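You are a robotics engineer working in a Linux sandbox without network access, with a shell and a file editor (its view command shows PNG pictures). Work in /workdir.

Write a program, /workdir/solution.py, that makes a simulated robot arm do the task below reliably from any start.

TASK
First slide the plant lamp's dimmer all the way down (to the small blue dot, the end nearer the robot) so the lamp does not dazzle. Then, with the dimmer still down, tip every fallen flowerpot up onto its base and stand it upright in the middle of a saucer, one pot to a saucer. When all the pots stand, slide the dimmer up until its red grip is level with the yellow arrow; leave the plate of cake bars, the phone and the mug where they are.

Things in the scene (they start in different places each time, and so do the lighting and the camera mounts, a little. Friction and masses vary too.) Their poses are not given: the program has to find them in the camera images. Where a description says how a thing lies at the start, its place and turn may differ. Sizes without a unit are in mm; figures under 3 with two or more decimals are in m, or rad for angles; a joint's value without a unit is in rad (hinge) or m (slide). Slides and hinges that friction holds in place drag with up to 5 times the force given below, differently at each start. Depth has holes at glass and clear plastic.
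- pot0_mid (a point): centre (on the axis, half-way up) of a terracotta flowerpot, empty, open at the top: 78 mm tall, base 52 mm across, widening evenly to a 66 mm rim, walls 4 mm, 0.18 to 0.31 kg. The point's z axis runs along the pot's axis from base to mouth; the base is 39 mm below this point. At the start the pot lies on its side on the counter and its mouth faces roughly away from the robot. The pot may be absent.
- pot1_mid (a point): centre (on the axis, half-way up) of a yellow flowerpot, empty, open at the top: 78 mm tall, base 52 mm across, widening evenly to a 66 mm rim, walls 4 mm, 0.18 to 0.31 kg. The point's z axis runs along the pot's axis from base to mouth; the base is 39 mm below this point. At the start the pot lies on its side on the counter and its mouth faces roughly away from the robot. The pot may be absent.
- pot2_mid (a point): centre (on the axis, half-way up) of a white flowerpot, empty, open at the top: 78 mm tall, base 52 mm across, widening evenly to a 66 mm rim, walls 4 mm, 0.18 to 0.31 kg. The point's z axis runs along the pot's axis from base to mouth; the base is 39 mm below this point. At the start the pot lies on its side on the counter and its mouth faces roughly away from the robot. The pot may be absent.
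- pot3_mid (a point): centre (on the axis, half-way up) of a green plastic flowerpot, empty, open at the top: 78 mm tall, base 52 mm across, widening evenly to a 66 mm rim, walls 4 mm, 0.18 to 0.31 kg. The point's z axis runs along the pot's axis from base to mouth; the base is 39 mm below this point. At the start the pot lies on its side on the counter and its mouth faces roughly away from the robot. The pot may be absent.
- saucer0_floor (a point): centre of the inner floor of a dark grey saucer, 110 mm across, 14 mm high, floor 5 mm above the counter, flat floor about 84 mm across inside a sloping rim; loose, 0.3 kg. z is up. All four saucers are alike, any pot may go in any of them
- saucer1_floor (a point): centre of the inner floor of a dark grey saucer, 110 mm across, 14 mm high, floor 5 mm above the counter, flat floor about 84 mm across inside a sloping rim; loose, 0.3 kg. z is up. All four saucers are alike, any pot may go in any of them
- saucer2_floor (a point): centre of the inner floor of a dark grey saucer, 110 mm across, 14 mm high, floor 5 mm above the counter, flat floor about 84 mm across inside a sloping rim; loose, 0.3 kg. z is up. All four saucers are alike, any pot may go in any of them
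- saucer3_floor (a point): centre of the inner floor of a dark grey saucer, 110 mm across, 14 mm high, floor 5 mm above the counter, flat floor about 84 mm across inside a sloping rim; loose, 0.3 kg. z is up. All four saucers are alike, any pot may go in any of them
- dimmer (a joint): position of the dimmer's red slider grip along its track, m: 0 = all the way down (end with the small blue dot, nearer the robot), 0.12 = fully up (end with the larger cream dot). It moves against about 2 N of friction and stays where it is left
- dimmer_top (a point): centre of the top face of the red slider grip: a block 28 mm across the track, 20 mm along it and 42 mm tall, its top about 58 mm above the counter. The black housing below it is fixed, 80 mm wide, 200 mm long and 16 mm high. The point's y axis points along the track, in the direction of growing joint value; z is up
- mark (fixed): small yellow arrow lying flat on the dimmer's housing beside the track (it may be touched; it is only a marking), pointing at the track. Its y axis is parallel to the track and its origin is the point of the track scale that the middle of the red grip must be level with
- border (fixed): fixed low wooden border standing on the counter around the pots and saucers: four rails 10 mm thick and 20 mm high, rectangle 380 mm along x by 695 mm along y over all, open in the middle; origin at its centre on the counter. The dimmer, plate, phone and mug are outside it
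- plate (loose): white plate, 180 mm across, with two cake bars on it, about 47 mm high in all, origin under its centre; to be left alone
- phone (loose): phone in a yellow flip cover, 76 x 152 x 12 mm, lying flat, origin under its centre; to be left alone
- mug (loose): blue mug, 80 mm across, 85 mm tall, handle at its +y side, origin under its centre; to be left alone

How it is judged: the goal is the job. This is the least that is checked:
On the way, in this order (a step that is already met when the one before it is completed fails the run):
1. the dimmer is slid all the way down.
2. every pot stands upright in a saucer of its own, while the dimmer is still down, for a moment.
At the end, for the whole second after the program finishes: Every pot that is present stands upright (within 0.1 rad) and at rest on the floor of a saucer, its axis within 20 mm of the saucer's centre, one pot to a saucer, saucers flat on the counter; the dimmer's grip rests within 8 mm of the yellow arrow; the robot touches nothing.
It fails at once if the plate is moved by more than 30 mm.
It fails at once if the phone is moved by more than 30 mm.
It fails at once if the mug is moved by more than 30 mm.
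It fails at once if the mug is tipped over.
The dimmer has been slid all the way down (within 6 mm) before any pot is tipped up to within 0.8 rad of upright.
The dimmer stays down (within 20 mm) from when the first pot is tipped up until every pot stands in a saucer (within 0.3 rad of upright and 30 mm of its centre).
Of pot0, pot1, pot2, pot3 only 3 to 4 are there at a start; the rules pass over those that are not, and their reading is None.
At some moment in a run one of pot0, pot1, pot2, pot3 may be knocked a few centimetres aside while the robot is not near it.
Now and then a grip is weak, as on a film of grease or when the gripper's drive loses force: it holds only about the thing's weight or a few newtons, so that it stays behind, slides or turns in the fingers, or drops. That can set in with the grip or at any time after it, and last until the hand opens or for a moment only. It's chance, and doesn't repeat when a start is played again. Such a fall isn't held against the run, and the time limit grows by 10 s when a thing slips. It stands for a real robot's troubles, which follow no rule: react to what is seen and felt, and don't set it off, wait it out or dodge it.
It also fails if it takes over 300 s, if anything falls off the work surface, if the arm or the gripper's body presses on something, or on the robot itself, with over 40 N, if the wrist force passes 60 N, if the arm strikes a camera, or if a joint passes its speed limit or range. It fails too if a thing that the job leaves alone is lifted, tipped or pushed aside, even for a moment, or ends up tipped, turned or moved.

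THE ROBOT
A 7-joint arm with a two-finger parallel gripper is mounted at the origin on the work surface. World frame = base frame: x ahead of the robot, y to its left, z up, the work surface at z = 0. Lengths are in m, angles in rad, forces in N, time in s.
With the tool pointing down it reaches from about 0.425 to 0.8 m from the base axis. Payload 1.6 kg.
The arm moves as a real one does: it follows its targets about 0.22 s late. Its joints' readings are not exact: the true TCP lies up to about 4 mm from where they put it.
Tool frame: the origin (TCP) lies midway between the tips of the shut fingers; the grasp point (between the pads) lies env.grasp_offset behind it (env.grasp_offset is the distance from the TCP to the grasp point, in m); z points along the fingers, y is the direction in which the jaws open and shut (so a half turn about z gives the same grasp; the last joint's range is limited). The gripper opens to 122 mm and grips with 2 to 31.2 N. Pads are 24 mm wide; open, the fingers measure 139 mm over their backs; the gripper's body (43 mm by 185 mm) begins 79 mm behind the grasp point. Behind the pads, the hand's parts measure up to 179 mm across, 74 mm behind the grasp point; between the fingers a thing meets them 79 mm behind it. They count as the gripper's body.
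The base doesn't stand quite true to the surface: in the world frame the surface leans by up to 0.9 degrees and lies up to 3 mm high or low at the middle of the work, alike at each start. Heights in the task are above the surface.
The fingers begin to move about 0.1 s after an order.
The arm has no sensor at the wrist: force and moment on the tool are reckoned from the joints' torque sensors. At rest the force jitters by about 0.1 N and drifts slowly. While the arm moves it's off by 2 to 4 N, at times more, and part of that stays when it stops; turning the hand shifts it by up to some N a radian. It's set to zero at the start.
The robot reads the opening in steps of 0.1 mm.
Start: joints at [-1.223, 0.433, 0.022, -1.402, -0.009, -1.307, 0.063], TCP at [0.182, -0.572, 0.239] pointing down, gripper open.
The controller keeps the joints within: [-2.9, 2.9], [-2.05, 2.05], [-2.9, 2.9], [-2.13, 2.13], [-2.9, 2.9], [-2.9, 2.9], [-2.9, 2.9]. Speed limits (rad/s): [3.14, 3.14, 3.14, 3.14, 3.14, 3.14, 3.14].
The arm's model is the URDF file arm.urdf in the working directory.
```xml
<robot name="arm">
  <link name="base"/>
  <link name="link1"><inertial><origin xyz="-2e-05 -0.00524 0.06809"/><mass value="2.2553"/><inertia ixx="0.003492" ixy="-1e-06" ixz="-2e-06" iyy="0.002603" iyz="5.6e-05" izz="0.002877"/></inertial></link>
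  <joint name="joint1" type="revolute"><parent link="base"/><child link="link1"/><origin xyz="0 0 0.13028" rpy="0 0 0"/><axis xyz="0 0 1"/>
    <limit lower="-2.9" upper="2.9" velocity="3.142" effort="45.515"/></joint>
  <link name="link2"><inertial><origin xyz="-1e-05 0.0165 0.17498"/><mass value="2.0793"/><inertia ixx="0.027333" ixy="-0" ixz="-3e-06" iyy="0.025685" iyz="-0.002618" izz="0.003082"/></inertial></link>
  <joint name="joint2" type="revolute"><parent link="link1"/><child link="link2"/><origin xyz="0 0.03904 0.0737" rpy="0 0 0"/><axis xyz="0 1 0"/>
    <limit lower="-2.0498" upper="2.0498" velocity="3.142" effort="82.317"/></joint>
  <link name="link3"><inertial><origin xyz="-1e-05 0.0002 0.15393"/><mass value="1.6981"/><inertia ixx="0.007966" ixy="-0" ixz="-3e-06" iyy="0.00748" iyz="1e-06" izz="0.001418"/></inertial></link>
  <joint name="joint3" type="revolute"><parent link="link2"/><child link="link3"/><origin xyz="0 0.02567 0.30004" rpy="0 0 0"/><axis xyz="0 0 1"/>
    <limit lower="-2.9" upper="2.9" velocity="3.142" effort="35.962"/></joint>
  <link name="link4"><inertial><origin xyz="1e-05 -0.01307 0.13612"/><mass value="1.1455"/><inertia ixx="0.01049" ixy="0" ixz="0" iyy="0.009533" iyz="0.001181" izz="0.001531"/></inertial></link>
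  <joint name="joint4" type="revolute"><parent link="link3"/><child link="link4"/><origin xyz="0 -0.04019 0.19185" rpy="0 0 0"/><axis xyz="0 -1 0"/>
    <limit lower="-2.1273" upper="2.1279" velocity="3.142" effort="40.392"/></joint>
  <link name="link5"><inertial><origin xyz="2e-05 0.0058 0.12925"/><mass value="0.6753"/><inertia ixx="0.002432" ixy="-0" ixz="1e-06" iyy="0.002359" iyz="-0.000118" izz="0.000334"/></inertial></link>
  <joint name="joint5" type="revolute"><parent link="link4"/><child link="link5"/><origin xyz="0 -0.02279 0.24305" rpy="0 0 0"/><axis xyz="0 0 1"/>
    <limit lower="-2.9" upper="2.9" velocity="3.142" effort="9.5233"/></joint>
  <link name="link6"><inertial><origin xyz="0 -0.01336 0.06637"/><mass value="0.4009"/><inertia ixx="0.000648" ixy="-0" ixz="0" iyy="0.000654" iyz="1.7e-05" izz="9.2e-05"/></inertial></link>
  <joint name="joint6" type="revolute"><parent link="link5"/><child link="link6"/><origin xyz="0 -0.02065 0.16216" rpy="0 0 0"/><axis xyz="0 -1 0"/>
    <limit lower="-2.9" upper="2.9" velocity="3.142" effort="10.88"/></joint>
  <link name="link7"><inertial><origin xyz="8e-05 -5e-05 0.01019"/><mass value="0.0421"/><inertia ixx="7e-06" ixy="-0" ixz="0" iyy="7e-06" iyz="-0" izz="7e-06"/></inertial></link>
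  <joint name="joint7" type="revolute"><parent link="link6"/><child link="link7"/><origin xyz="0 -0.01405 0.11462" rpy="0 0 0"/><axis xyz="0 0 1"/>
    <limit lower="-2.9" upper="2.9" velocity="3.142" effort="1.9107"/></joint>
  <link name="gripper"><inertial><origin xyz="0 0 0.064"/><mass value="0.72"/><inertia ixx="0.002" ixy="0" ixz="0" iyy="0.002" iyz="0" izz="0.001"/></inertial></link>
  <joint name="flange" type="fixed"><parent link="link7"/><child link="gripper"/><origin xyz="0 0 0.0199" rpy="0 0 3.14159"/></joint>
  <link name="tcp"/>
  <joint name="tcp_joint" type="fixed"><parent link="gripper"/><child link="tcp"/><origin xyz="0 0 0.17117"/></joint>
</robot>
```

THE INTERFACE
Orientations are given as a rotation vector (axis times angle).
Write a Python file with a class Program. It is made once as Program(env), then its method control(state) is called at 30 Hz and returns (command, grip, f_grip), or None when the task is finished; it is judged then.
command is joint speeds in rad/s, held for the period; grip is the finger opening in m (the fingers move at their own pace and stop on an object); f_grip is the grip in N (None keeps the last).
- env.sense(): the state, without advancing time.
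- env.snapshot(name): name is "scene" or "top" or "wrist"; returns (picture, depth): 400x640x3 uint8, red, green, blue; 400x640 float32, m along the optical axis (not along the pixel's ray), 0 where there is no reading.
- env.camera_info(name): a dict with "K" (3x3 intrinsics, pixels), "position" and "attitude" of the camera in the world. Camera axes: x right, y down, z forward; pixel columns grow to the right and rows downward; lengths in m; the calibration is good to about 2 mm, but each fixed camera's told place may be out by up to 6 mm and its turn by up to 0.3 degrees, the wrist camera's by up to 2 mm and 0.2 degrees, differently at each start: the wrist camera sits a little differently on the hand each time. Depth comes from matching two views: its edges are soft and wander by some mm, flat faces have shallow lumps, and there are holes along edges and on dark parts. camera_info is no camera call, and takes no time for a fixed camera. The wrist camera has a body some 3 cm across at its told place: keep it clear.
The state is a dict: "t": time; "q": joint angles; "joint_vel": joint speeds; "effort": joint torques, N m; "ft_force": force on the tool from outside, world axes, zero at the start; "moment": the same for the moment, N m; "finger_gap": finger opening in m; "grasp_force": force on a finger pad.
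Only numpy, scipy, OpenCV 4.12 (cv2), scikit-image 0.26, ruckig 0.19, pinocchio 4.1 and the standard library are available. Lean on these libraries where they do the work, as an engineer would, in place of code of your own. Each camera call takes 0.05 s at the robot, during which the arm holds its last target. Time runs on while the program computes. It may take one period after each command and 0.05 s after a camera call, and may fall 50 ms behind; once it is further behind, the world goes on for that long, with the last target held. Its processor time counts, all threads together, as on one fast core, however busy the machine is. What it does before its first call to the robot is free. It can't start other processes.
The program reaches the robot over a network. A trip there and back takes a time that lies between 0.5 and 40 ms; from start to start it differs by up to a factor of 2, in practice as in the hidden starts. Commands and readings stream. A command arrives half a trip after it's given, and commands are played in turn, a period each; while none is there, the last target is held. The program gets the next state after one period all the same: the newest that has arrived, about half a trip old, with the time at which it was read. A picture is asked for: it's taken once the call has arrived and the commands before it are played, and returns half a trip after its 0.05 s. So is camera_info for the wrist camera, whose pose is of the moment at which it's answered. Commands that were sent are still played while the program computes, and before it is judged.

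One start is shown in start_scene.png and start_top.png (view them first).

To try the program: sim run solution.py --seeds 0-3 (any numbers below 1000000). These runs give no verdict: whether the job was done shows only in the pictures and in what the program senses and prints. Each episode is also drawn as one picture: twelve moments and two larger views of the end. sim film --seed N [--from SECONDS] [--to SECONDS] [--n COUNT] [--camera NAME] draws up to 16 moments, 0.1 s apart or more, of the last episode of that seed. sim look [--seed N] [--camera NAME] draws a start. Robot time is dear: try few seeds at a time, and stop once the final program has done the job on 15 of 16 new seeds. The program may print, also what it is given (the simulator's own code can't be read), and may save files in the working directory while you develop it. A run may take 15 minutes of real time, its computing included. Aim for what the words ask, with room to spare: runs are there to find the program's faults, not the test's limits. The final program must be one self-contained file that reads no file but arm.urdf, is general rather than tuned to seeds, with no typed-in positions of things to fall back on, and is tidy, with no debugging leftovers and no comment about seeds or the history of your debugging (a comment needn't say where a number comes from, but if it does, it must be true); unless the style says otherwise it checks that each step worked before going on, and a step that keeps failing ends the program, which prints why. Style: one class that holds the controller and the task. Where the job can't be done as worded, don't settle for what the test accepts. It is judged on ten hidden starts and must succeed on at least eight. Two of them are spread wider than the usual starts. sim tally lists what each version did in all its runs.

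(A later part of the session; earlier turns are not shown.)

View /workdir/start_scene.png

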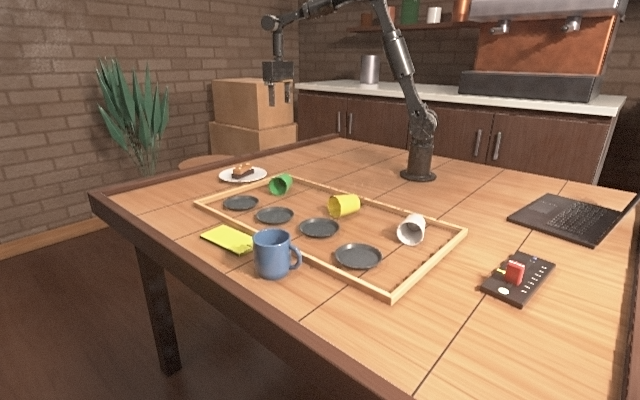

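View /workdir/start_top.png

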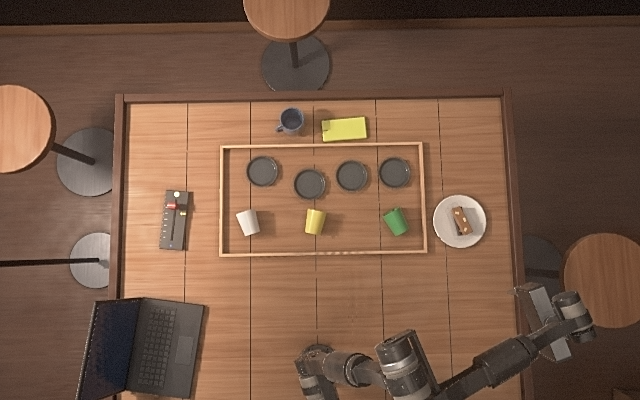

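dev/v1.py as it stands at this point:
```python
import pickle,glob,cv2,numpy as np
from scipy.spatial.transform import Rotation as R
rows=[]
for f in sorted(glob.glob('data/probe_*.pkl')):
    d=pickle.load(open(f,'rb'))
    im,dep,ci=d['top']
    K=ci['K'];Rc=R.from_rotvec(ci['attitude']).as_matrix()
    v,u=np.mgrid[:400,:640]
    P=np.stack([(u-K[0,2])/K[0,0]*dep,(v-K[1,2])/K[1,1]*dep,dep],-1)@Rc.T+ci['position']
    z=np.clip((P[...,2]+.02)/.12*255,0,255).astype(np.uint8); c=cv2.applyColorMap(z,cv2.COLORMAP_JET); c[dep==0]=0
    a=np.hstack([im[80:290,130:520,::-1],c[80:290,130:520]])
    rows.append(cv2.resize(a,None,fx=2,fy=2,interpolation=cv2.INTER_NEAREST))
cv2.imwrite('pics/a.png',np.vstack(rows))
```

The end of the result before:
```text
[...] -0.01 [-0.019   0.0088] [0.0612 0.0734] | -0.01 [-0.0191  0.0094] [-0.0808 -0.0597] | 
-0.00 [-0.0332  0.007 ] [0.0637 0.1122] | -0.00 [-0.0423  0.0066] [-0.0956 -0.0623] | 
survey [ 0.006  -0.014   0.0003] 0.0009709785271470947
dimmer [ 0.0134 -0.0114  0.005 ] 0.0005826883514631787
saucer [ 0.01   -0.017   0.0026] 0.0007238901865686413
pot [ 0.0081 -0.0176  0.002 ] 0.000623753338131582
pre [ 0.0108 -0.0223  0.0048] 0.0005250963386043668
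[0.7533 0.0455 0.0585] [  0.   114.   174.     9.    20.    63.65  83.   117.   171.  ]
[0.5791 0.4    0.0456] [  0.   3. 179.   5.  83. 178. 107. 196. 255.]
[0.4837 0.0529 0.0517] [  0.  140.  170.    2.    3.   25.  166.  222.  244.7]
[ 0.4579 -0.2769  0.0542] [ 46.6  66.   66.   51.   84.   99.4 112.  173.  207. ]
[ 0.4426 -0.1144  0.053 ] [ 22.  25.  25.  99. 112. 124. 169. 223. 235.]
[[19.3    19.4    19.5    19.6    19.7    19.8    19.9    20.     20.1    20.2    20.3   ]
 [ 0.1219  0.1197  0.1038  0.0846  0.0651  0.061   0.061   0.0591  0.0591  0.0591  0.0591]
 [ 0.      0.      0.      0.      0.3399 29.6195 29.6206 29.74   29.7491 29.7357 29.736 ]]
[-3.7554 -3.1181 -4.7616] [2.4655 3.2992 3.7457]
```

```bash
cd /workdir; cat > solution.py <<'E'
"""Dim the plant lamp, stand the fallen flowerpots in their saucers, set the dimmer to the arrow.

The top camera finds the border and the dimmer roughly; everything else is measured with the wrist
camera. A lying pot is gripped across its sides with the hand leaning over its mouth, so that a
quarter turn of the hand stands it up. The task is a generator that yields one joint target a period.
"""
from types import SimpleNamespace as Record

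import cv2
import numpy as np
import pinocchio as pin
from scipy.interpolate import CubicSpline
from scipy.optimize import least_squares
from scipy.spatial.transform import Rotation

DT = 1 / 30
UP = np.array([0.0, 0.0, 1.0])

# Things (m).
POT_HALF, POT_RADIUS, POT_TAPER, POT_WALL = 0.039, 0.0295, 7 / 78, 0.004
SAUCER_RADIUS, SAUCER_HEIGHT, SAUCER_FLOOR = 0.055, 0.014, 0.005
BORDER_HALF, RAIL_HEIGHT = np.array([0.185, 0.3425]), 0.02      # to the middle of the rails
HOUSING_HEIGHT, SLIDER_HEIGHT, HALF_TRAVEL = 0.016, 0.058, 0.06

# Arm and hand.
Q_MAX = np.array([2.8, 1.9, 2.8, 2.11, 2.8, 2.15, 2.8])
POSTURE_WEIGHT = np.array([0.0, 0.0, 1.0, 0.0, 0.15, 0.0, 0.05])
SHOULDER, WRIST_TO_TCP = np.array([0.0, 0.0, 0.204]), 0.306
OPEN, POT_GRIP_FORCE, SLIDER_GRIP_FORCE = 0.122, 30.0, 25.0

# Clearances of the two fingers, the body, the camera, the wrist and a held pot.
ROOM_WANTED = np.array([0.012, 0.012, 0.025, 0.030, 0.030, 0.020])
ROOM_NEEDED = np.array([0.002, 0.002, 0.006, 0.010, 0.010, 0.003])

SURVEY_HEIGHT, DIMMER_VIEW_HEIGHT = 0.64, 0.30
APPROACH_HEIGHT = 0.09
CENTRED = 0.013             # a pot counts as placed when it is this near its saucer's centre
POT_TRIES, DIMMER_TRIES = 7, 4


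class Failure(Exception):
    """The job cannot be finished."""


class Setback(Exception):
    """This try did not work; look again and start it afresh."""


class Program:
    def __init__(self, env):
        self.env = env
        self.model = pin.buildModelFromUrdf("arm.urdf")
        self.data = self.model.createData()
        self.tcp = self.model.getFrameId("tcp")
        self.state = env.sense()
        self.q = self.state["q"].copy()         # joint target, in terms of the joints' readings
        self.opening, self.grip_force = OPEN, POT_GRIP_FORCE
        self.holding = False
        self.mount = np.linalg.inv(self.fk(self.q)) @ self.camera_pose(env.camera_info("wrist"))
        self.plane = np.zeros(3)                # the counter: z = plane . (x, y, 1)
        self.border = None                      # centre of the border
        self.dimmer = None                      # the latest measurement of the dimmer
        self.dimmer_spot = None
        self.surroundings = np.zeros((0, 3))    # points on the things outside the border
        self.pots, self.saucers = {}, []
        self.task = self.run()

    def control(self, state):
        self.state = state
        try:
            target = next(self.task)
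        except StopIteration:
            return None
        speeds = np.clip((target - self.q) / DT, -2.0, 2.0)
        self.q = self.q + speeds * DT
        return speeds, self.opening, self.grip_force

    def say(self, text):
        print(f"{self.state['t']:5.1f} s  {text}")

    # ------------------------------------------------------------------ the task

    def run(self):
        try:
            self.find_layout()
            tries = {}
            for _ in range(3):
                yield from self.set_dimmer(to_arrow=False)
                yield from self.stand_pots(tries)
                yield from self.set_dimmer(to_arrow=True)
                yield from self.survey()
                if not self.unplaced():
                    self.say("done")
                    return
                self.say("a pot has been knocked out of place")
            raise Failure("the pots do not stay in their saucers")
        except (Failure, Setback) as reason:
            self.say(f"giving up: {reason}")

    def stand_pots(self, tries):
        while True:
            yield from self.survey()
            if not self.unplaced():
                return
            job = self.plan_job()
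            tries[job.colour] = tries.get(job.colour, 0) + 1
            if tries[job.colour] > POT_TRIES:
                raise Failure(f"the {job.colour} pot is not in a saucer after {POT_TRIES} tries")
            self.say(f"moving the {job.colour} pot to " + ("a saucer" if job.goal.upright else "a free spot"))
            try:
                yield from self.pick(job)
                yield from self.place(job)
            except Setback as reason:
                self.say(f"setback: {reason}")
            yield from self.let_go(job.grasp.opening)

    def saucer_under(self, pot):
        """Index of the saucer in whose middle the pot stands, or None."""
        offsets = [np.linalg.norm(pot.centre[:2] - saucer) for saucer in self.saucers]
        index = int(np.argmin(offsets))
        standing = pot.axis[2] > np.cos(0.15) and self.height(pot.centre) < SAUCER_FLOOR + POT_HALF + 0.008
        return index if standing and offsets[index] < CENTRED else None

    def unplaced(self):
        return [colour for colour, pot in self.pots.items() if self.saucer_under(pot) is None]

    def pick(self, job):
        """Look at the pot from close by, grip it and lift it."""
        self.opening = job.grasp.opening
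        yield from self.travel(self.raised(job.pose, APPROACH_HEIGHT))
        expected = self.pots[job.colour]
        pot = self.find_pot(self.look(), job.colour, near=expected)
        if pot is None or np.linalg.norm(pot.centre - expected.centre) > 0.015 or pot.axis @ expected.axis < 0.96:
            raise Setback("the pot is not where it was")
        job.pose = self.moved_with(job.pose, expected, pot)
        yield from self.move(job.pose, speed=0.08, force=15)
        yield from self.settle(job.pose)
        yield from self.close(POT_GRIP_FORCE)
        if not 0.048 < self.state["finger_gap"] < 0.072:
            raise Setback("the fingers did not close on the pot's sides")
        self.holding = True
        job.held = self.transformed(np.linalg.inv(job.pose), pot)
        yield from self.move(self.raised(job.pose, 0.03), speed=0.08)

    def place(self, job):
        """Carry the held pot to its goal, measuring how it sits in the hand on the way."""
        for _ in range(3):
            yield from self.check_held(job)
            route = self.plan_carry(job)
            if route is None:
                break
            for pose in route[:-1]:
                yield from self.move(pose, speed=0.15)
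            if (yield from self.check_held(job)) > 0.012:
                self.say("the pot has shifted in the fingers")
                continue
            yield from self.lower(self.release_pose(job), job)
            yield from self.check_held(job)
            pot = self.transformed(self.tool(), job.held)
            if not job.goal.upright or pot.axis[2] > np.cos(0.25):
                return
            self.say("the pot has turned in the fingers")
            yield from self.move(self.raised(self.tool(), 0.03), speed=0.08)
        yield from self.put_back(job)
        raise Setback("the pot could not be set down as it sat in the hand")

    def check_held(self, job):
        """Measure the pot in the hand; returns how far it has shifted there."""
        yield from self.settle()
        view = self.look()
        expected = self.transformed(view.tool, job.held)
        pot = self.find_pot(view, job.colour, near=expected)
        if pot is None:
            yield from self.put_back(job)
            raise Setback("the pot cannot be seen in the hand")
        job.held = self.transformed(np.linalg.inv(view.tool), pot)
        return np.linalg.norm(pot.centre - expected.centre) + POT_HALF * np.linalg.norm(pot.axis - expected.axis)

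    def release_pose(self, job):
        """The pose near the present one that puts the held pot on its goal."""
        goal = Record(centre=self.on_counter(job.goal.spot, job.goal.height), axis=job.goal.axis)
        return self.moved_with(self.tool(), self.transformed(self.tool(), job.held), goal)

    def lower(self, pose, job):
        """Bring the held pot down until it is felt to rest."""
        yield from self.move(self.raised(pose, 0.008), speed=0.06, force=12, may_touch=True)
        yield from self.settle(self.raised(pose, 0.008))
        yield from self.move(self.raised(pose, -0.005), speed=0.008, force=5, may_touch=True)

    def put_back(self, job):
        """Set the held pot down where it came from, without turning the hand."""
        pose = self.tool()
        pose[:2, 3] = job.pose[:2, 3]
        if np.linalg.norm(pose[:3, 3] - self.tool()[:3, 3]) > 0.02:
            pose[2, 3] = max(pose[2, 3], 0.16)
            yield from self.move(self.raised(self.tool(), pose[2, 3] - self.tool()[2, 3]), speed=0.1)
            yield from self.move(pose, speed=0.1)
        pose[2, 3] = job.pose[2, 3]
        yield from self.move(pose, speed=0.03, force=8, may_touch=True)

    def let_go(self, opening):
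        """Open the fingers and rise clear of everything."""
        self.holding = False
        self.opening = opening
        yield from self.wait(0.6)
        rise = 0.12 - self.height(self.tool()[:3, 3])
        if rise > 0.005:
            yield from self.move(self.raised(self.tool(), rise), speed=0.12, force=35)

    def set_dimmer(self, to_arrow):
        """Slide the grip all the way down, or to the arrow, until the camera confirms it."""
        for attempt in range(DIMMER_TRIES + 1):
            yield from self.inspect_dimmer()
            dimmer = self.dimmer
            if to_arrow and dimmer.arrow is None:
                raise Failure("the yellow arrow cannot be seen")
            goal = dimmer.arrow if to_arrow else -HALF_TRAVEL
            self.say(f"dimmer at {1000 * (dimmer.grip + HALF_TRAVEL):.1f} mm, wanted {1000 * (goal + HALF_TRAVEL):.1f} mm")
            if abs(dimmer.grip - goal) < 0.003 and (to_arrow or attempt > 0):
                return
            if attempt < DIMMER_TRIES:
                try:
                    yield from self.slide(goal, to_stop=not to_arrow)
                except Setback as reason:
                    self.say(f"setback: {reason}")
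                yield from self.let_go(0.05)
        raise Failure("the dimmer does not go where it should")

    def slide(self, goal, to_stop):
        """Grip the slider by its front and back and move it along its track."""
        def pose_at(position):
            spot = self.dimmer.centre + position * self.dimmer.along
            return self.pose(self.on_counter(spot, 0.032), -UP, self.across_track())

        start = pose_at(self.dimmer.grip)
        self.opening = 0.05
        yield from self.move(self.raised(start, 0.045), speed=0.15)
        yield from self.settle(self.raised(start, 0.045))
        yield from self.move(start, speed=0.06, force=15)
        yield from self.settle(start)
        yield from self.close(SLIDER_GRIP_FORCE)
        if not 0.015 < self.state["finger_gap"] < 0.026:
            raise Setback("the fingers did not close on the dimmer's grip")
        if to_stop:
            yield from self.move(pose_at(goal + 0.006), speed=0.04, force=30)
            yield from self.move(pose_at(goal - 0.004), speed=0.006, force=16, may_touch=True)
        else:
            yield from self.move(pose_at(goal), speed=0.04, force=30)
            yield from self.wait(0.5)

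    def across_track(self):
        return np.array([self.dimmer.along[1], -self.dimmer.along[0], 0.0]) * -np.sign(self.dimmer.centre[1])

    # ------------------------------------------------------------------ looking

    def look(self, camera="wrist"):
        """Take a picture; every pixel gets a world point and a height above the counter."""
        image, depth = self.env.snapshot(camera)
        info = self.env.camera_info(camera)
        pose, K = self.camera_pose(info), info["K"]
        rows, columns = np.indices(depth.shape, dtype=np.float32)
        rays = np.dstack([(columns - K[0, 2]) / K[0, 0], (rows - K[1, 2]) / K[1, 1], np.ones_like(depth)])
        rays = rays @ pose[:3, :3].T
        points = pose[:3, 3] + rays * depth[..., None]
        valid = depth > 0
        tool = pose @ np.linalg.inv(self.mount)
        if camera == "wrist":
            valid &= ~self.on_hand((points - tool[:3, 3]) @ tool[:3, :3])
        self.fit_counter(points[valid & (depth < 1.7)][::23])
        hue, saturation, value = cv2.split(cv2.cvtColor(image, cv2.COLOR_RGB2HSV))
        return Record(image=image, hue=hue, saturation=saturation, value=value, rays=rays, origin=pose[:3, 3],
                      points=points, valid=valid, height=self.height(points), tool=tool)

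    def on_hand(self, local):
        """Which points, given in the tool frame, lie on the fingers or the gripper's body."""
        x, y, z = np.abs(local[..., 0]), np.abs(local[..., 1]) - self.state["finger_gap"] / 2, local[..., 2]
        return ((x < 0.016) & (y > -0.002) & (y < 0.02) & (z < 0.004)) | ((x < 0.03) & (z < -0.078))

    def fit_counter(self, points):
        plane = self.plane
        terms = np.c_[points[:, :2], np.ones(len(points))]
        for band in (0.025, 0.012, 0.006, 0.004, 0.003):
            near = np.abs(points[:, 2] - terms @ plane) < band
            if near.sum() < 300:
                return
            plane = np.linalg.lstsq(terms[near], points[near, 2], rcond=None)[0]
        self.plane = plane

    def height(self, points):
        return points[..., 2] - points[..., :2] @ self.plane[:2] - self.plane[2]

    def on_counter(self, spot, height=0.0):
        """World points at a height above places on the counter."""
        return np.concatenate([spot, (spot @ self.plane[:2] + self.plane[2] + height)[..., None]], axis=-1)

    def project(self, view, mask, height):
        """Where the masked pixels' rays pass a height above the counter; sharper than depth at edges."""
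        rays = view.rays[mask]
        reach = (height - self.height(view.origin)) / (rays[:, 2] - rays[:, :2] @ self.plane[:2])
        return view.origin[:2] + rays[:, :2] * reach[:, None]

    @staticmethod
    def blobs(mask, least):
        """The connected parts of a mask with at least so many pixels, largest first."""
        count, labels, stats, _ = cv2.connectedComponentsWithStats(mask.astype(np.uint8))
        areas = stats[:, cv2.CC_STAT_AREA]
        return [labels == i for i in sorted(range(1, count), key=lambda i: -areas[i]) if areas[i] >= least]

    @staticmethod
    def opened(mask, size=3):
        return cv2.morphologyEx(mask.astype(np.uint8), cv2.MORPH_OPEN, np.ones((size, size), np.uint8)) > 0

    @staticmethod
    def is_red(view):
        return ((view.hue < 6) | (view.hue > 170)) & (view.saturation > 80) & (view.value > 70)

    def inside_border(self, points, margin=0.0):
        return np.all(np.abs(points[..., :2] - self.border) < BORDER_HALF + margin, axis=-1)

    def find_layout(self):
        """Find the border, the dimmer and the things around them with the top camera."""
        for _ in range(3):
            view = self.look("top")
            self.border = self.find_border(view)
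            outside = view.valid & ~self.inside_border(view.points, 0.02)
            around = outside & self.inside_border(view.points, 0.3)
            height = cv2.medianBlur(np.where(view.valid, view.height, 0).astype(np.float32), 3)
            self.surroundings = view.points[around & (height > 0.028) & (height < 0.15)][::2]
            dark = cv2.blur((view.value < 0.7 * np.median(view.value[around])).astype(np.float32), (19, 19))
            grips = self.blobs(around & self.is_red(view) & (np.abs(height - 0.04) < 0.035), 8)
            grips = [grip for grip in grips if grip.sum() < 150 and height[grip].max() > 0.035]
            if grips:
                grip = max(grips, key=lambda grip: dark[grip].mean() * view.saturation[grip].mean())
                self.dimmer_spot = self.project(view, grip, 0.045).mean(axis=0)
                return
        raise Failure("the dimmer cannot be seen")

    def find_border(self, view):
        """Centre of the border, by matching its outline to a map of what is about as high as a rail."""
        cell, corner, shape = 0.004, np.array([0.0, -0.8]), (275, 400)
        low = view.valid & (np.abs(view.height - 0.01) < 0.025)
        where = ((view.points[low][:, :2] - corner) / cell).T
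        total, count = (np.histogram2d(*where, shape, [(0, n) for n in shape], weights=weights)[0]
                        for weights in (view.height[low], None))
        relief = (total / np.maximum(count, 1)).astype(np.float32)
        relief = np.clip(cv2.GaussianBlur(relief, (0, 0), 1) - cv2.GaussianBlur(relief, (0, 0), 5), -0.005, 0.01)
        size = np.round(2 * BORDER_HALF / cell).astype(int) + 1
        outline = np.ones(size, np.float32)
        outline[1:-1, 1:-1] = 0
        match = cv2.matchTemplate(relief, outline, cv2.TM_CCORR)
        return corner + (np.unravel_index(match.argmax(), match.shape) + size / 2) * cell

    def camera_above(self, spot, height, heading):
        """Tool pose at which the wrist camera looks straight down, the picture's top towards heading."""
        return self.pose(self.on_counter(spot, height), -UP, np.cross(heading, UP)) @ np.linalg.inv(self.mount)

    def inspect_dimmer(self):
        self.opening = OPEN
        for _ in range(4):
            heading = np.array([0.0, np.sign(self.dimmer_spot[1]), 0.0])
            spot = self.dimmer_spot - 0.01 * heading[:2]
            yield from self.travel(self.camera_above(spot, DIMMER_VIEW_HEIGHT, heading))
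            dimmer = self.measure_dimmer(self.look())
            if dimmer is not None:
                self.dimmer, self.dimmer_spot = dimmer, dimmer.centre
                return
        raise Failure("the dimmer cannot be made out from close by")

    def measure_dimmer(self, view):
        """The housing's centre and direction, and the places of the grip and the arrow along it."""
        near = view.valid & (np.linalg.norm(view.points[..., :2] - self.dimmer_spot, axis=-1) < 0.2)
        near &= ~self.inside_border(view.points, 0.012)
        tops = self.blobs(near & (np.abs(view.height - SLIDER_HEIGHT) < 0.006), 300)
        tops = [top for top in tops if self.is_red(view)[top].mean() > 0.25]
        if not tops:
            return None
        grip = self.project(view, tops[0], SLIDER_HEIGHT).mean(axis=0)
        raised = self.opened(near & (view.height > HOUSING_HEIGHT / 2) & (view.height < 0.07), 5)
        raised = cv2.morphologyEx(raised.astype(np.uint8), cv2.MORPH_CLOSE, np.ones((7, 7), np.uint8))
        housings = [blob for blob in self.blobs(raised, 5000) if (blob & tops[0]).any()]
        if not housings:
            return None
        wood = np.median(view.saturation[near & (view.height < 0.004)])
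        black = self.opened((view.saturation < wood / 2) & (cv2.dilate(housings[0].astype(np.uint8), None, iterations=4) > 0))
        outline = self.project(view, black & (view.height < 0.022), HOUSING_HEIGHT)
        centre, sides, angle = cv2.minAreaRect(outline.astype(np.float32))
        if abs(max(sides) - 0.2) > 0.008 or abs(min(sides) - 0.08) > 0.008:
            self.dimmer_spot = np.array(centre)
            return None
        angle = np.radians(angle) + (np.pi / 2 if sides[1] > sides[0] else 0.0)
        centre, along = np.array(centre), np.array([np.cos(angle), np.sin(angle)])
        along *= np.sign(along @ centre)
        dimmer = Record(centre=centre, along=along, grip=(grip - centre) @ along, arrow=None)
        if self.dimmer is not None and dimmer.grip > -HALF_TRAVEL + 0.005:
            dimmer.arrow = self.dimmer.arrow        # the grip may hide part of the arrow unless it is down
        if dimmer.arrow is None:
            yellow = housings[0] & (np.abs(view.hue - 28.0) < 9) & (view.saturation > 55) & (view.value > 120)
            for blob in self.blobs(yellow, 30):
                offset = self.project(view, blob, HOUSING_HEIGHT).mean(axis=0) - centre
                if abs(offset @ along) < HALF_TRAVEL + 0.005:
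                    dimmer.arrow = offset @ along
                    break
        return dimmer

    def survey(self):
        """Find all pots and saucers from high above the border."""
        self.opening = OPEN
        for shift in ((-0.105, 0.0), (-0.16, 0.08), (-0.16, -0.08), (-0.05, 0.0)):
            yield from self.travel(self.camera_above(self.border + shift, SURVEY_HEIGHT, np.array([1.0, 0.0, 0.0])))
            view = self.look()
            self.border = self.find_border(view)
            saucers = self.find_saucers(view)
            pots = {colour: self.find_pot(view, colour) for colour in ("terracotta", "yellow", "white", "green")}
            pots = {colour: pot for colour, pot in pots.items() if pot is not None}
            if set(self.pots) <= set(pots) and len(saucers) >= len(pots) > 0 and self.all_explained(view, pots):
                self.pots, self.saucers = pots, saucers
                return
            self.say(f"only {len(pots)} pots and {len(saucers)} saucers made out; looking again")
        raise Failure("not all pots and saucers can be seen")

    def all_explained(self, view, pots):
        """Whether everything tall within the border belongs to one of the pots."""
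        tall = self.opened(view.valid & (np.abs(view.height - 0.1) < 0.065) & self.inside_border(view.points, -0.005))
        points = view.points[tall]
        for pot in pots.values():
            points = points[np.linalg.norm(points - pot.centre, axis=1) > 0.062]
        return len(points) < 150

    def find_saucers(self, view):
        """Centres of the saucers, by fitting circles to the edges between grey and wood."""
        low = view.valid & (view.height < 0.021) & self.inside_border(view.points, 0.01)
        red, _, blue = cv2.split(cv2.blur(view.image, (3, 3)).astype(np.float32))
        warmth = np.uint8(np.clip(128 + 256 * (red - blue) / (red + blue + 1), 0, 255))
        threshold, _ = cv2.threshold(warmth[low], 0, 255, cv2.THRESH_OTSU)
        grey = self.opened(low & (warmth <= threshold), 5)
        wood = cv2.dilate((low & (warmth > threshold)).astype(np.uint8), None) > 0
        edge, area = self.project(view, grey & wood, SAUCER_HEIGHT - 0.002), self.project(view, grey, 0.008)[::5]
        cell, corner = 0.003, self.border - BORDER_HALF
        turn = np.linspace(0, 2 * np.pi, 90, endpoint=False)
        ring = SAUCER_RADIUS * np.c_[np.cos(turn), np.sin(turn)]
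        saucers = []
        while len(saucers) < 4 and len(edge) > 50:
            votes = ((edge[:, None] + ring - corner) / cell).reshape(-1, 2).T
            shape = (2 * BORDER_HALF / cell).astype(int)
            votes = cv2.GaussianBlur(np.histogram2d(*votes, shape, [(0, n) for n in shape])[0], (0, 0), 1)
            start = corner + (np.array(np.unravel_index(votes.argmax(), shape)) + 0.5) * cell
            arc = edge[np.abs(np.linalg.norm(edge - start, axis=1) - SAUCER_RADIUS) < 0.005]
            centre = least_squares(lambda c: np.linalg.norm(arc - c, axis=1) - SAUCER_RADIUS, start,
                                   loss="cauchy", f_scale=0.002).x
            if len(arc) < 50 or np.sum(np.linalg.norm(area - centre, axis=1) < SAUCER_RADIUS) < 80:
                break
            saucers.append(centre)
            edge = edge[np.linalg.norm(edge - centre, axis=1) > SAUCER_RADIUS + 0.006]
        return saucers

    def find_pot(self, view, colour, near=None):
        """Centre and axis of the pot of this colour, or None."""
        hue, vivid = view.hue, view.saturation > 55
        mask = {"terracotta": vivid & ((hue < 15) | (hue > 170)),
                "yellow": vivid & (hue >= 19) & (hue < 38),
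                "green": vivid & (hue >= 42) & (hue < 90),
                "white": ~vivid & (view.value > 70)}[colour]
        mask = mask & view.valid & (view.height > RAIL_HEIGHT + 0.004)
        if near is None:
            mask &= (view.height < 0.17) & self.inside_border(view.points, 0.015)
            parts = self.blobs(self.opened(mask, 2), 100)
            if not parts:
                return None
            middle = np.median(view.points[parts[0]], axis=0)
        else:
            middle = near.centre
        mask = self.opened(mask & (np.linalg.norm(view.points - middle, axis=-1) < 0.075), 2)
        points = view.points[mask]
        if len(points) < 250:
            return None
        points = points[::len(points) // 400 + 1]
        if near is not None:
            pot = self.fit_pot(points, view.origin, near.centre, near.axis)
            if pot.misfit < 0.12:
                return pot
        middle = points.mean(axis=0)
        middle += 0.015 * self.unit(middle - view.origin)
        long = np.linalg.eigh(np.cov(points[:, :2].T))[1][:, 1]
        ahead, aside = np.array([long[0], long[1], 0.0]), np.array([-long[1], long[0], 0.0])
        axes = [sign * self.unit(axis) for sign in (1, -1) for axis in (ahead, aside, UP, UP + ahead, UP - ahead)]
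        pot = min((self.fit_pot(points, view.origin, middle, axis) for axis in axes), key=lambda pot: pot.misfit)
        return pot if pot.misfit < 0.5 else None

    def fit_pot(self, points, eye, centre, axis):
        """Fit the pot's surfaces that face the eye to the points, starting from a guess."""
        basis = self.pose(centre, axis, np.eye(3)[np.argmin(np.abs(axis))])[:3, :3]
        sight = eye - points

        def unpack(x):
            return centre + x[:3], basis @ self.unit(np.array([x[3] / POT_HALF, x[4] / POT_HALF, 1.0]))

        def distances(x):
            middle, direction = unpack(x)
            z = (points - middle) @ direction
            outward = points - middle - z[:, None] * direction
            r = np.linalg.norm(outward, axis=1)
            rise = sight @ direction
            inner = np.einsum("ij,ij->i", outward, sight) < POT_TAPER * r * rise
            radius = POT_RADIUS + POT_TAPER * z
            wall = np.hypot(r - radius + POT_WALL * inner, np.maximum(np.abs(z) - POT_HALF, 0))
            base = np.hypot(z + POT_HALF - POT_WALL * (rise > 0), np.maximum(r - radius, 0))
            rim = np.hypot(z - POT_HALF, np.maximum(np.abs(r - radius + POT_WALL / 2) - POT_WALL / 2, 0))
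            return np.minimum(np.minimum(wall, base), rim)

        x = least_squares(distances, np.zeros(5), loss="soft_l1", f_scale=0.002, x_scale=0.01, max_nfev=25).x
        middle, direction = unpack(x)
        return Record(centre=middle, axis=direction, misfit=np.minimum((distances(x) / 0.004) ** 2, 1).mean())

    # ------------------------------------------------------------------ planning

    def plan_job(self):
        """Choose a pot, a grasp and a goal: a saucer if one can be reached, else a spot to regrasp from."""
        for goals_for, nudge in ((self.saucer_goals, False), (self.spot_goals, False),
                                 (self.saucer_goals, True), (self.spot_goals, True)):
            options = []
            for colour in self.unplaced():
                pot, obstacles, goals = self.pots[colour], self.obstacles(colour), goals_for(colour)
                fixed = self.obstacles(None) if nudge else None
                for grasp in self.grasps(pot, obstacles, fixed)[:8]:
                    held = self.transformed(np.linalg.inv(grasp.pose), pot)
                    options += [(grasp.cost + cost, Record(colour=colour, grasp=grasp, pose=grasp.pose, held=held,
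                                                           goal=goal), release, obstacles)
                                for cost, goal, release in self.releases(grasp.pose, held, goals, grasp, obstacles)]
            for _, job, release, obstacles in sorted(options, key=lambda option: option[0])[:60]:
                above = self.raised(job.pose, APPROACH_HEIGHT)
                q = self.reach(above)
                lifted = self.raised(job.pose, 0.03)
                path = None if q is None else self.joint_path(q, [above, job.pose, lifted])
                if path is not None and self.route(path[-1], lifted, release, job, obstacles) is not None:
                    return job
        raise Failure("no way is found to grip the " + " or ".join(self.unplaced()) + " pot")

    def plan_carry(self, job):
        """Poses that take the pot, as it sits in the hand now, to a goal; the last is the release."""
        obstacles, here = self.obstacles(job.colour), self.tool()
        planned = [job.goal] if job.goal.upright else []
        for goals in (planned, self.saucer_goals(job.colour), self.spot_goals(job.colour)):
            options = self.releases(here, job.held, goals, job.grasp, obstacles)
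            for _, goal, release in sorted(options, key=lambda option: option[0])[:20]:
                route = self.route(self.q, here, release, job, obstacles)
                if route is not None:
                    job.goal = goal
                    return route
        return None

    def saucer_goals(self, colour):
        """The free saucers; one costs more if a pot in it would be in the way of the other pots' grasps."""
        others = [pot for other, pot in self.pots.items() if other != colour]
        waiting = [self.usual_grasp(pot) for pot in others if abs(pot.axis[2]) < 0.5]
        goals = []
        for saucer in self.saucers:
            standing = Record(centre=self.on_counter(saucer, SAUCER_FLOOR + POT_HALF), axis=UP)
            if all(np.linalg.norm(self.pot_points(pot)[:, :2] - saucer, axis=1).min() > 0.04 for pot in others):
                points = self.pot_points(standing)
                cost = sum(self.crowding(self.room(pose, 0.09, points)) for pose in waiting)
                cost += np.linalg.norm(saucer - self.pots[colour].centre[:2])
                goals.append(Record(spot=saucer, height=SAUCER_FLOOR + POT_HALF, axis=UP, upright=True, cost=cost))
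        return goals

    def spot_goals(self, colour):
        """Free spots where a pot can lie with its mouth away from the robot, to be gripped anew."""
        obstacles, goals = self.obstacles(colour), []
        for x in np.arange(-0.12, 0.121, 0.03):
            for y in np.arange(-0.27, 0.271, 0.03):
                spot = self.border + (x, y)
                gap = np.linalg.norm(obstacles[:, :2] - spot, axis=1).min()
                if gap > 0.052 and all(np.linalg.norm(saucer - spot) > 0.1 for saucer in self.saucers):
                    axis = self.unit(np.append(self.unit(spot), POT_TAPER))
                    regrasp = self.usual_grasp(Record(centre=self.on_counter(spot, POT_RADIUS), axis=axis))
                    cost = self.crowding(self.room(regrasp, 0.09, obstacles)) + max(0.0, 0.08 - gap) * 10
                    cost += np.linalg.norm(spot - self.pots[colour].centre[:2])
                    goals.append(Record(spot=spot, height=POT_RADIUS, axis=axis, upright=False, cost=cost))
        return sorted(goals, key=lambda goal: goal.cost)[:5]

    def grasp_pose(self, pot, side, lean, back=0.0):
        """Tool pose across the pot's middle; the hand is on this side, at an angle lean from the axis."""
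        approach = -np.cos(lean) * pot.axis - np.sin(lean) * side
        point = pot.centre - 0.004 * pot.axis + (self.env.grasp_offset - back) * approach
        return self.pose(point, approach, np.sin(lean) * pot.axis - np.cos(lean) * side)

    def usual_grasp(self, pot):
        return self.grasp_pose(pot, self.unit(UP - pot.axis[2] * pot.axis), np.radians(50))

    def grasps(self, pot, obstacles, fixed=None):
        """Grasps with room for the hand, best first. Given the fixed things, fingers may nudge the rest."""
        vertical = abs(pot.axis[2]) > 0.8
        top = self.pose(pot.centre, pot.axis, np.append(pot.centre[:2], 0.0) if vertical else UP)[:3, :3]
        grasps = []
        for turn in np.radians(range(0, 360, 30) if vertical else (0, 20, -20)):
            side = top @ np.array([np.cos(turn), np.sin(turn), 0.0])
            for lean in np.radians((15, 30, 40, 50, 60, 70, 80, 95, 110, 125, 140)):
                for flip in (1, -1):
                    choices = []
                    for back, opening in ((0.0, 0.09), (0.0, 0.078), (0.007, 0.078), (0.014, 0.078)):
                        pose = self.grasp_pose(pot, side, lean, back) @ np.diag([flip, flip, 1.0, 1.0])
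                        if pose[2, 2] > -0.55 or not self.within_reach(pose) or (back > 0.01 and not vertical):
                            continue
                        room = np.minimum(self.room(pose, opening, obstacles),
                                          self.room(self.raised(pose, 0.03), opening, obstacles))
                        cost = self.crowding(room) + 40 * back + 10 * (0.09 - opening)
                        if fixed is not None:
                            room[:2] = self.room(pose, opening, fixed)[:2]
                        if np.all(room > ROOM_NEEDED):
                            cost += 0.3 * abs(lean - np.radians(45)) + abs(pose[2, 1]) + 0.3 * (flip < 0)
                            choices.append(Record(pose=pose, opening=opening, cost=cost))
                    grasps += sorted(choices, key=lambda grasp: grasp.cost)[:1]
        return sorted(grasps, key=lambda grasp: grasp.cost)

    def releases(self, start, held, goals, grasp, obstacles):
        """(cost, goal, tool pose) for the ways to set the held pot on the goals with room for the hand."""
        options = []
        for goal in goals:
            pot = Record(centre=self.on_counter(goal.spot, goal.height), axis=goal.axis)
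            aligned = self.moved_with(start, self.transformed(start, held), pot)
            nearby = obstacles[np.linalg.norm(obstacles - pot.centre, axis=1) < 0.3]
            for spin in np.radians(range(0, 360, 12)):
                rotation = pin.exp3(spin * goal.axis)
                pose = np.eye(4)
                pose[:3, :3] = rotation @ aligned[:3, :3]
                pose[:3, 3] = pot.centre + rotation @ (aligned[:3, 3] - pot.centre)
                if pose[2, 2] > -0.25 or abs(pose[2, 1]) > 0.45 or not self.within_reach(pose):
                    continue
                room = self.room(pose, grasp.opening, nearby)
                if np.all(room > ROOM_NEEDED):
                    swing = np.arccos(np.clip(pose[:3, 1] @ start[:3, 1], -1, 1))
                    options.append((goal.cost + self.crowding(room) + 0.2 * swing + abs(pose[2, 1]), goal, pose))
        return options

    def route(self, q, start, release, job, obstacles):
        """The lowest way from start to release, as poses, that has room and that the arm can follow."""
        hover = self.raised(release, 0.035)
        for level in (0.075, 0.095, 0.12, 0.15):
            lifts = [level - self.height(self.transformed(pose, job.held).centre) for pose in (start, release)]
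            over = [self.raised(start, max(lifts[0], 0.0)), self.raised(release, max(lifts[1], 0.035))]
            needed = np.maximum(ROOM_NEEDED, ROOM_WANTED * 0.7 * (level < 0.15))
            if all(np.all(self.room(pose, 0.062, obstacles, job.held) > needed) for pose in self.between(*over)[::2]):
                poses = over + [hover, release]
                clear = self.raised(release, 0.1)
                return poses if self.joint_path(q, [start] + poses + [clear]) is not None else None
        return None

    @staticmethod
    def within_reach(pose):
        return 0.462 < np.linalg.norm(pose[:3, 3] - WRIST_TO_TCP * pose[:3, 2] - SHOULDER) < 0.86

    def pot_points(self, pot):
        turn, z = (grid.ravel() for grid in np.meshgrid(np.arange(0, 2 * np.pi, 0.3), np.linspace(-1, 1, 8) * POT_HALF))
        radius = POT_RADIUS + POT_TAPER * z
        basis = self.pose(pot.centre, pot.axis, np.eye(3)[np.argmin(np.abs(pot.axis))])[:3, :3]
        return pot.centre + np.c_[radius * np.cos(turn), radius * np.sin(turn), z] @ basis.T

    def obstacles(self, colour):
        """Points on everything but the pot of this colour; with None, on everything but the pots."""
        turn = np.arange(0, 2 * np.pi, 0.15)
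        ring = (SAUCER_RADIUS - 0.002) * np.c_[np.cos(turn), np.sin(turn)]
        parts = [self.surroundings] + [self.on_counter(saucer + ring, SAUCER_HEIGHT) for saucer in self.saucers]
        for half in (BORDER_HALF - 0.004, BORDER_HALF + 0.004):
            corners = self.border + half * np.array([(1, 1), (1, -1), (-1, -1), (-1, 1), (1, 1)])
            parts += [self.on_counter(np.linspace(a, b, int(np.linalg.norm(b - a) / 0.01)), RAIL_HEIGHT)
                      for a, b in zip(corners, corners[1:])]
        if colour is not None:
            parts += [self.pot_points(pot) for other, pot in self.pots.items() if other != colour]
        return np.vstack(parts)

    def room(self, pose, opening, obstacles, held=None):
        """Distance from each part of the hand, and from a held pot, to the obstacles and the counter."""
        finger = opening / 2 + 0.0045
        centres = np.array([(0, finger, -0.044), (0, -finger, -0.044), (0, 0, -0.128), (0.058, -0.01, -0.155), (0, 0, -0.26)])
        halves = np.array([(0.012, 0.0045, 0.044), (0.012, 0.0045, 0.044), (0.0215, 0.0925, 0.043),
                           (0.037, 0.03, 0.02), (0.045, 0.045, 0.09)])
        local = (obstacles - pose[:3, 3]) @ pose[:3, :3]
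        local = local[(np.abs(local[:, 0]) < 0.125) & (np.abs(local[:, 1]) < 0.12) & (local[:, 2] < 0.08)]
        room = np.ones(6)
        room[:5] = self.height(pose[:3, 3] + centres @ pose[:3, :3].T) - halves @ np.abs(pose[2, :3])
        if len(local):
            outside = np.abs(local - centres[:, None]) - halves[:, None]
            distance = np.linalg.norm(np.maximum(outside, 0), axis=2) + np.minimum(outside.max(axis=2), 0)
            room[:5] = np.minimum(room[:5], distance.min(axis=1))
            if held is not None:
                z = (local - held.centre) @ held.axis
                r = np.linalg.norm(local - held.centre - z[:, None] * held.axis, axis=1)
                room[5] = np.hypot(np.maximum(r - 0.033, 0), np.maximum(np.abs(z) - POT_HALF, 0)).min()
        return room

    @staticmethod
    def crowding(room):
        return np.sum(np.clip(1 - room / ROOM_WANTED, 0, 2) ** 2)

    # ------------------------------------------------------------------ geometry and kinematics

    @staticmethod
    def unit(vector):
        return vector / np.linalg.norm(vector)

    def pose(self, point, z, x):
        """The frame at a point with this z axis and its x axis as near to x as can be."""
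        x = self.unit(x - (x @ z) * z)
        pose = np.eye(4)
        pose[:3] = np.c_[x, np.cross(z, x), z, point]
        return pose

    @staticmethod
    def camera_pose(info):
        return pin.SE3(pin.exp3(np.asarray(info["attitude"], float)), np.asarray(info["position"], float)).homogeneous

    @staticmethod
    def raised(pose, height):
        pose = pose.copy()
        pose[2, 3] += height
        return pose

    @staticmethod
    def transformed(pose, pot):
        return Record(centre=pose[:3, :3] @ pot.centre + pose[:3, 3], axis=pose[:3, :3] @ pot.axis)

    @staticmethod
    def moved_with(pose, before, after):
        """A pose carried along by the least motion that takes a pot from before to after."""
        rotation = pin.Quaternion.FromTwoVectors(before.axis, after.axis).matrix()
        return pin.SE3(rotation @ pose[:3, :3], after.centre + rotation @ (pose[:3, 3] - before.centre)).homogeneous

    @staticmethod
    def between(start, end):
        """Poses along a straight line; yaw, roll and pitch change evenly, which keeps the jaws level."""
        first, last = Rotation.from_matrix([start[:3, :3], end[:3, :3]]).as_euler("ZXY")
        turn = (last - first + np.pi) % (2 * np.pi) - np.pi
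        count = 3 + int(max(np.linalg.norm(end[:3, 3] - start[:3, 3]) / 0.012, np.abs(turn).max() / 0.05))
        poses = np.linspace(start, end, count)
        poses[:, :3, :3] = Rotation.from_euler("ZXY", np.linspace(first, first + turn, count)).as_matrix()
        return poses

    def fk(self, q):
        pin.framesForwardKinematics(self.model, self.data, q)
        return self.data.oMf[self.tcp].homogeneous

    def tool(self):
        return self.fk(self.q)

    def ik(self, pose, q, posture=0.0, steps=12):
        """Joints near q for a tool pose, or None; the spare freedom is used to keep the elbow up."""
        for step in range(steps):
            now = self.fk(q)
            error = np.concatenate([pose[:3, 3] - now[:3, 3], pin.log3(pose[:3, :3] @ now[:3, :3].T)])
            relaxing = posture > 0 and step <= steps - 12
            if np.abs(error).max() < 2e-5 and not relaxing:
                return q if np.all(np.abs(q) < Q_MAX) else None
            J = pin.computeFrameJacobian(self.model, self.data, q, self.tcp, pin.LOCAL_WORLD_ALIGNED)
            drift = -posture * POSTURE_WEIGHT * q * relaxing
            change = drift + J.T @ np.linalg.solve(J @ J.T + 1e-5 * np.eye(6), error - J @ drift)
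            q = q + change * min(1.0, 0.3 / (np.abs(change).max() + 1e-9))
        return None

    def reach(self, pose):
        """Elbow-up joints for a tool pose, or None."""
        wrist = pose[:3, 3] - WRIST_TO_TCP * pose[:3, 2]
        q = np.array([np.arctan2(wrist[1], wrist[0]), 0.4, 0.0, -1.5, 0.0, -1.2, 0.0])
        jaws = self.fk(q)[:3, :3].T @ pose[:3, 1]
        q[6] = np.arctan2(-jaws[0], jaws[1])
        return self.ik(pose, q, posture=0.5, steps=50)

    def joint_path(self, q, poses):
        """Joint waypoints along straight lines through the poses, or None if the arm cannot follow them."""
        path = [q]
        for start, end in zip(poses, poses[1:]):
            line = self.between(start, end)
            for pose in line[1:]:
                q = self.ik(pose, path[-1], posture=0.03 * (len(line) > 12))
                if q is None or np.abs(q - path[-1]).max() > 0.25:
                    return None
                path.append(q)
        return np.array(path)

    # ------------------------------------------------------------------ moving

    def wait(self, seconds):
        for _ in range(round(seconds / DT)):
            yield self.q

    def follow(self, path, duration, force):
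        """Play a joint path smoothly. Returns False if it was cut short by a force on the tool."""
        spline = CubicSpline(np.linspace(0, 1, len(path)), path)
        steps = int(duration / DT) + 1
        rest = self.state["ft_force"].copy()
        for step in range(1, steps + 8):
            if self.holding and self.state["finger_gap"] < 0.04:
                yield from self.halt()
                raise Setback("the pot has slipped out of the fingers")
            if np.linalg.norm(self.state["ft_force"] - rest) > force:
                yield from self.halt()
                return False
            u = min(step / steps, 1.0)
            yield spline(u ** 3 * (10 - 15 * u + 6 * u * u))
        return True

    def halt(self):
        """Take the target, which runs ahead of the arm, back to where the arm is."""
        for target in np.linspace(self.q, self.state["q"], 5)[1:]:
            yield target
        yield from self.wait(0.3)

    def move(self, pose, speed, force=25, may_touch=False):
        """Move the tool along a straight line at this mean speed."""
        here = self.tool()
        if np.abs(pose - here).max() < 3e-4:
            return
        path = self.joint_path(self.q, [here, pose])
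        if path is None:
            raise Setback("the arm cannot follow the way")
        joint_time = np.abs(np.diff(path, axis=0)).max() * (len(path) - 1) / 0.8
        duration = max(np.linalg.norm(pose[:3, 3] - here[:3, 3]) / speed, joint_time, 0.3)
        if not (yield from self.follow(path, duration, force)) and not may_touch:
            raise Setback("the hand met something on its way")

    def travel(self, pose):
        """Move freely, above everything, to a pose and come to rest there."""
        q = self.reach(pose)
        if q is None:
            raise Failure("a place is out of the arm's reach")
        distance = np.linalg.norm(pose[:3, 3] - self.tool()[:3, 3])
        duration = max(np.abs(q - self.q).max() / 0.8, distance / 0.3, 0.6)
        if not (yield from self.follow(np.array([self.q, q]), duration, 35)):
            raise Setback("the arm met something on its way")
        yield from self.settle()
        self.q = self.state["q"].copy()         # at rest in the air, the target is what the joints read

    def settle(self, pose=None):
        """Wait for the arm to come to rest; given a pose, make good what the joints fall short of it."""
        yield from self.wait(0.15)
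        for _ in range(30):
            if np.abs(self.state["joint_vel"]).max() < 0.012:
                break
            yield self.q
        if pose is not None and 0.001 < np.linalg.norm(self.fk(self.state["q"])[:3, 3] - pose[:3, 3]) < 0.004:
            self.q = self.state["q"].copy()
            yield from self.move(pose, speed=0.02, force=10, may_touch=True)

    def close(self, force):
        self.opening, self.grip_force = 0.0, force
        yield from self.wait(0.7)
E
cat > dev/common.py <<'E'
import sys,pickle,glob,cv2,numpy as np,time
sys.path.insert(0,'/workdir')
import solution as S
np.set_printoptions(precision=4,suppress=True,linewidth=170)
class Fake:
    grasp_offset=.0115
    def __init__(s,sh,st): s.sh=sh;s.st=st;s.cur=None
    def sense(s): return s.st
    def snapshot(s,n): return s.cur[:2]
    def camera_info(s,n): return s.cur[2]
def make():
    d=pickle.load(open(sorted(glob.glob('/workdir/data/probe_*'))[0],'rb'))
    e=Fake(None,d['state']);e.cur=d['wrist'];return e,S.Program(e)
E
cat > dev/t1.py <<'E'
from common import *
for f in sorted(glob.glob('data/probe_*')):
    e,p=make();e.cur=pickle.load(open(f,'rb'))['top'];p.find_layout();print(p.border,p.dimmer_spot,len(p.surroundings))
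for f in sorted(glob.glob('data/ex_*')):
    sh,log=pickle.load(open(f,'rb'));e,p=make()
    def look(k): e.cur=sh[k];p.state=sh[k][3];return p.look()
    e.cur=sh['top'];p.find_layout();print(p.border,p.dimmer_spot)
    t=time.time();v=look('survey');print('look',time.time()-t);p.border=p.find_border(v);print(p.border);p.saucers=p.find_saucers(v);print(p.saucers)
    for c in("terracotta", "yellow", "white", "green"):
        x=p.find_pot(v,c);print(c,x)
        if x: p.pots[c]=x
    print(p.all_explained(v,p.pots),time.time()-t)
    t=time.time();j=p.plan_job();print(time.time()-t,j)
    pot=p.pots['white']
    for k in('pot','pre','at','closed'):
        v=look(k);x=p.find_pot(v,'white',near=pot);print(k,x)
    held=p.transformed(np.linalg.inv(v.tool),x)
    for k in('closed','lift','turned','turned2'):
        v=look(k);x=p.find_pot(v,'white',near=p.transformed(v.tool,held));print(k,p.transformed(np.linalg.inv(v.tool),x),x.misfit)
    print(p.measure_dimmer(look('dimmer')))
E
OMP_NUM_THREADS=1 python dev/t1.py
```

```text
[ 0.55 -0.02] [0.5638 0.4192] 904
[ 0.55  -0.028] [0.5377 0.4101] 784
[ 0.554 -0.02 ] [0.5776 0.4068] 787
[ 0.546 -0.012] [0.55   0.4237] 827
[ 0.546 -0.016] [0.5466 0.4273]
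look 0.017261743545532227
[ 0.546 -0.024]
[array([0.6117, 0.2202]), array([ 0.6219, -0.1001]), array([0.6397, 0.0658]), array([ 0.6215, -0.2788])]
terracotta namespace(centre=array([0.4386, 0.1717, 0.0263]), axis=array([0.9934, 0.0869, 0.0754]), misfit=np.float64(0.11860418466518285))
yellow namespace(centre=array([0.4864, 0.0469, 0.0281]), axis=array([0.9087, 0.4075, 0.0903]), misfit=np.float64(0.11984569606973017))
white namespace(centre=array([ 0.4756, -0.0607,  0.0294]), axis=array([0.9912, 0.0924, 0.0945]), misfit=np.float64(0.14907256796357113))
green namespace(centre=array([ 0.4746, -0.2544,  0.0327]), axis=array([ 0.7872, -0.6107,  0.0857]), misfit=np.float64(0.12388869764801833))
True 0.493366003036499
0.44537973403930664 namespace(colour='green', grasp=namespace(pose=array([[ 0.5579, -0.6129, -0.5595,  0.465 ],
       [-0.4328, -0.7901,  0.434 , -0.2469],
       [-0.7081,  0.    , -0.7061,  0.0242],
       [ 0.    ,  0.    ,  0.    ,  1.    ]]), opening=0.09, cost=np.float64(0.040506525932307746)), pose=array([[ 0.5579, -0.6129, -0.5595,  0.465 ],
       [-0.4328, -0.7901,  0.434 , -0.2469],
       [-0.7081,  0.    , -0.7061,  0.0242],
       [ 0.    ,  0.    ,  0.    ,  1.    ]]), held=namespace(centre=array([ 0.0026,  0.    , -0.0146]), axis=array([ 0.6428,  0.    , -0.766 ])), goal=namespace(spot=array([ 0.6215, -0.2788]), height=0.044, axis=array([0., 0., 1.]), upright=True, cost=np.float64(0.18546511840715457)))
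pot namespace(centre=array([ 0.4776, -0.06  ,  0.0306]), axis=array([0.9946, 0.0727, 0.0743]), misfit=np.float64(0.0749143755691362))
pre namespace(centre=array([ 0.4812, -0.0598,  0.0327]), axis=array([0.9921, 0.0967, 0.0804]), misfit=np.float64(0.11153731496065764))
at namespace(centre=array([ 0.482 , -0.0586,  0.0328]), axis=array([0.9936, 0.0806, 0.0792]), misfit=np.float64(0.11378094103642131))
closed namespace(centre=array([ 0.4817, -0.0603,  0.0328]), axis=array([0.9939, 0.0688, 0.0863]), misfit=np.float64(0.0807706215610874))
closed namespace(centre=array([-0.0009, -0.0012, -0.0133]), axis=array([ 0.768 ,  0.0204, -0.6402])) 0.08077062143782647
lift namespace(centre=array([-0.0008, -0.0011, -0.0135]), axis=array([ 0.7555,  0.016 , -0.655 ])) 0.06475012708214137
turned namespace(centre=array([-0.0015, -0.0013, -0.0136]), axis=array([ 0.7712,  0.0221, -0.6362])) 0.04899232176528839
turned2 namespace(centre=array([-0.0012, -0.0012, -0.0138]), axis=array([ 0.7729,  0.0253, -0.6341])) 0.07735714054066126
namespace(centre=array([0.5108, 0.4273]), along=array([ 0.975 , -0.2223]), grip=np.float64(0.036000202671794594), arrow=np.float64(0.030971777270600107))
[ 0.554 -0.02 ] [0.5831 0.4063]
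look 0.013172626495361328
[ 0.546 -0.028]
[array([0.6611, 0.0517]), array([ 0.6383, -0.2498]), array([ 0.6467, -0.1018]), array([0.6068, 0.1963])]
terracotta None
yellow namespace(centre=array([ 0.4391, -0.1189,  0.0293]), axis=array([0.9599, 0.2647, 0.092 ]), misfit=np.float64(0.17268777492101461))
white namespace(centre=array([0.4801, 0.0544, 0.0272]), axis=array([0.9846, 0.1535, 0.084 ]), misfit=np.float64(0.11112575607100794))
green namespace(centre=array([ 0.4514, -0.2831,  0.0319]), axis=array([ 0.892 , -0.4437,  0.0865]), misfit=np.float64(0.1600738332121809))
True 0.3964571952819824
0.32363414764404297 namespace(colour='green', grasp=namespace(pose=array([[ 0.7331, -0.4453, -0.514 ,  0.4419],
       [-0.3646, -0.8954,  0.2557, -0.2784],
       [-0.5741, -0.    , -0.8188,  0.0221],
       [ 0.    ,  0.    ,  0.    ,  1.    ]]), opening=0.09, cost=np.float64(0.0362061039269824)), pose=array([[ 0.7331, -0.4453, -0.514 ,  0.4419],
       [-0.3646, -0.8954,  0.2557, -0.2784],
       [-0.5741, -0.    , -0.8188,  0.0221],
       [ 0.    ,  0.    ,  0.    ,  1.    ]]), held=namespace(centre=array([ 0.0031,  0.    , -0.0141]), axis=array([ 0.766 ,  0.    , -0.6428])), goal=namespace(spot=array([ 0.6383, -0.2498]), height=0.044, axis=array([0., 0., 1.]), upright=True, cost=np.float64(0.22034085712833712)))
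pot namespace(centre=array([0.4813, 0.0555, 0.0289]), axis=array([0.9846, 0.1543, 0.0817]), misfit=np.float64(0.09162333672267056))
pre namespace(centre=array([0.4842, 0.0564, 0.0314]), axis=array([0.9833, 0.1632, 0.081 ]), misfit=np.float64(0.1005352296687512))
at namespace(centre=array([0.4851, 0.0573, 0.0316]), axis=array([0.984 , 0.1593, 0.0798]), misfit=np.float64(0.117398028819222))
closed namespace(centre=array([0.4896, 0.0558, 0.0324]), axis=array([0.9834, 0.1597, 0.0862]), misfit=np.float64(0.1085671837729256))
closed namespace(centre=array([ 0.0045,  0.0006, -0.0155]), axis=array([ 0.7644, -0.0213, -0.6444])) 0.10854772429323375
lift namespace(centre=array([ 0.0043,  0.0005, -0.0158]), axis=array([ 0.7592, -0.0218, -0.6505])) 0.0634369666515116
turned namespace(centre=array([ 0.004 ,  0.0005, -0.0159]), axis=array([ 0.7647, -0.0201, -0.6441])) 0.052456312685184255
turned2 namespace(centre=array([ 0.0039,  0.0006, -0.0159]), axis=array([ 0.7669, -0.022 , -0.6414])) 0.05585350799737059
None
```

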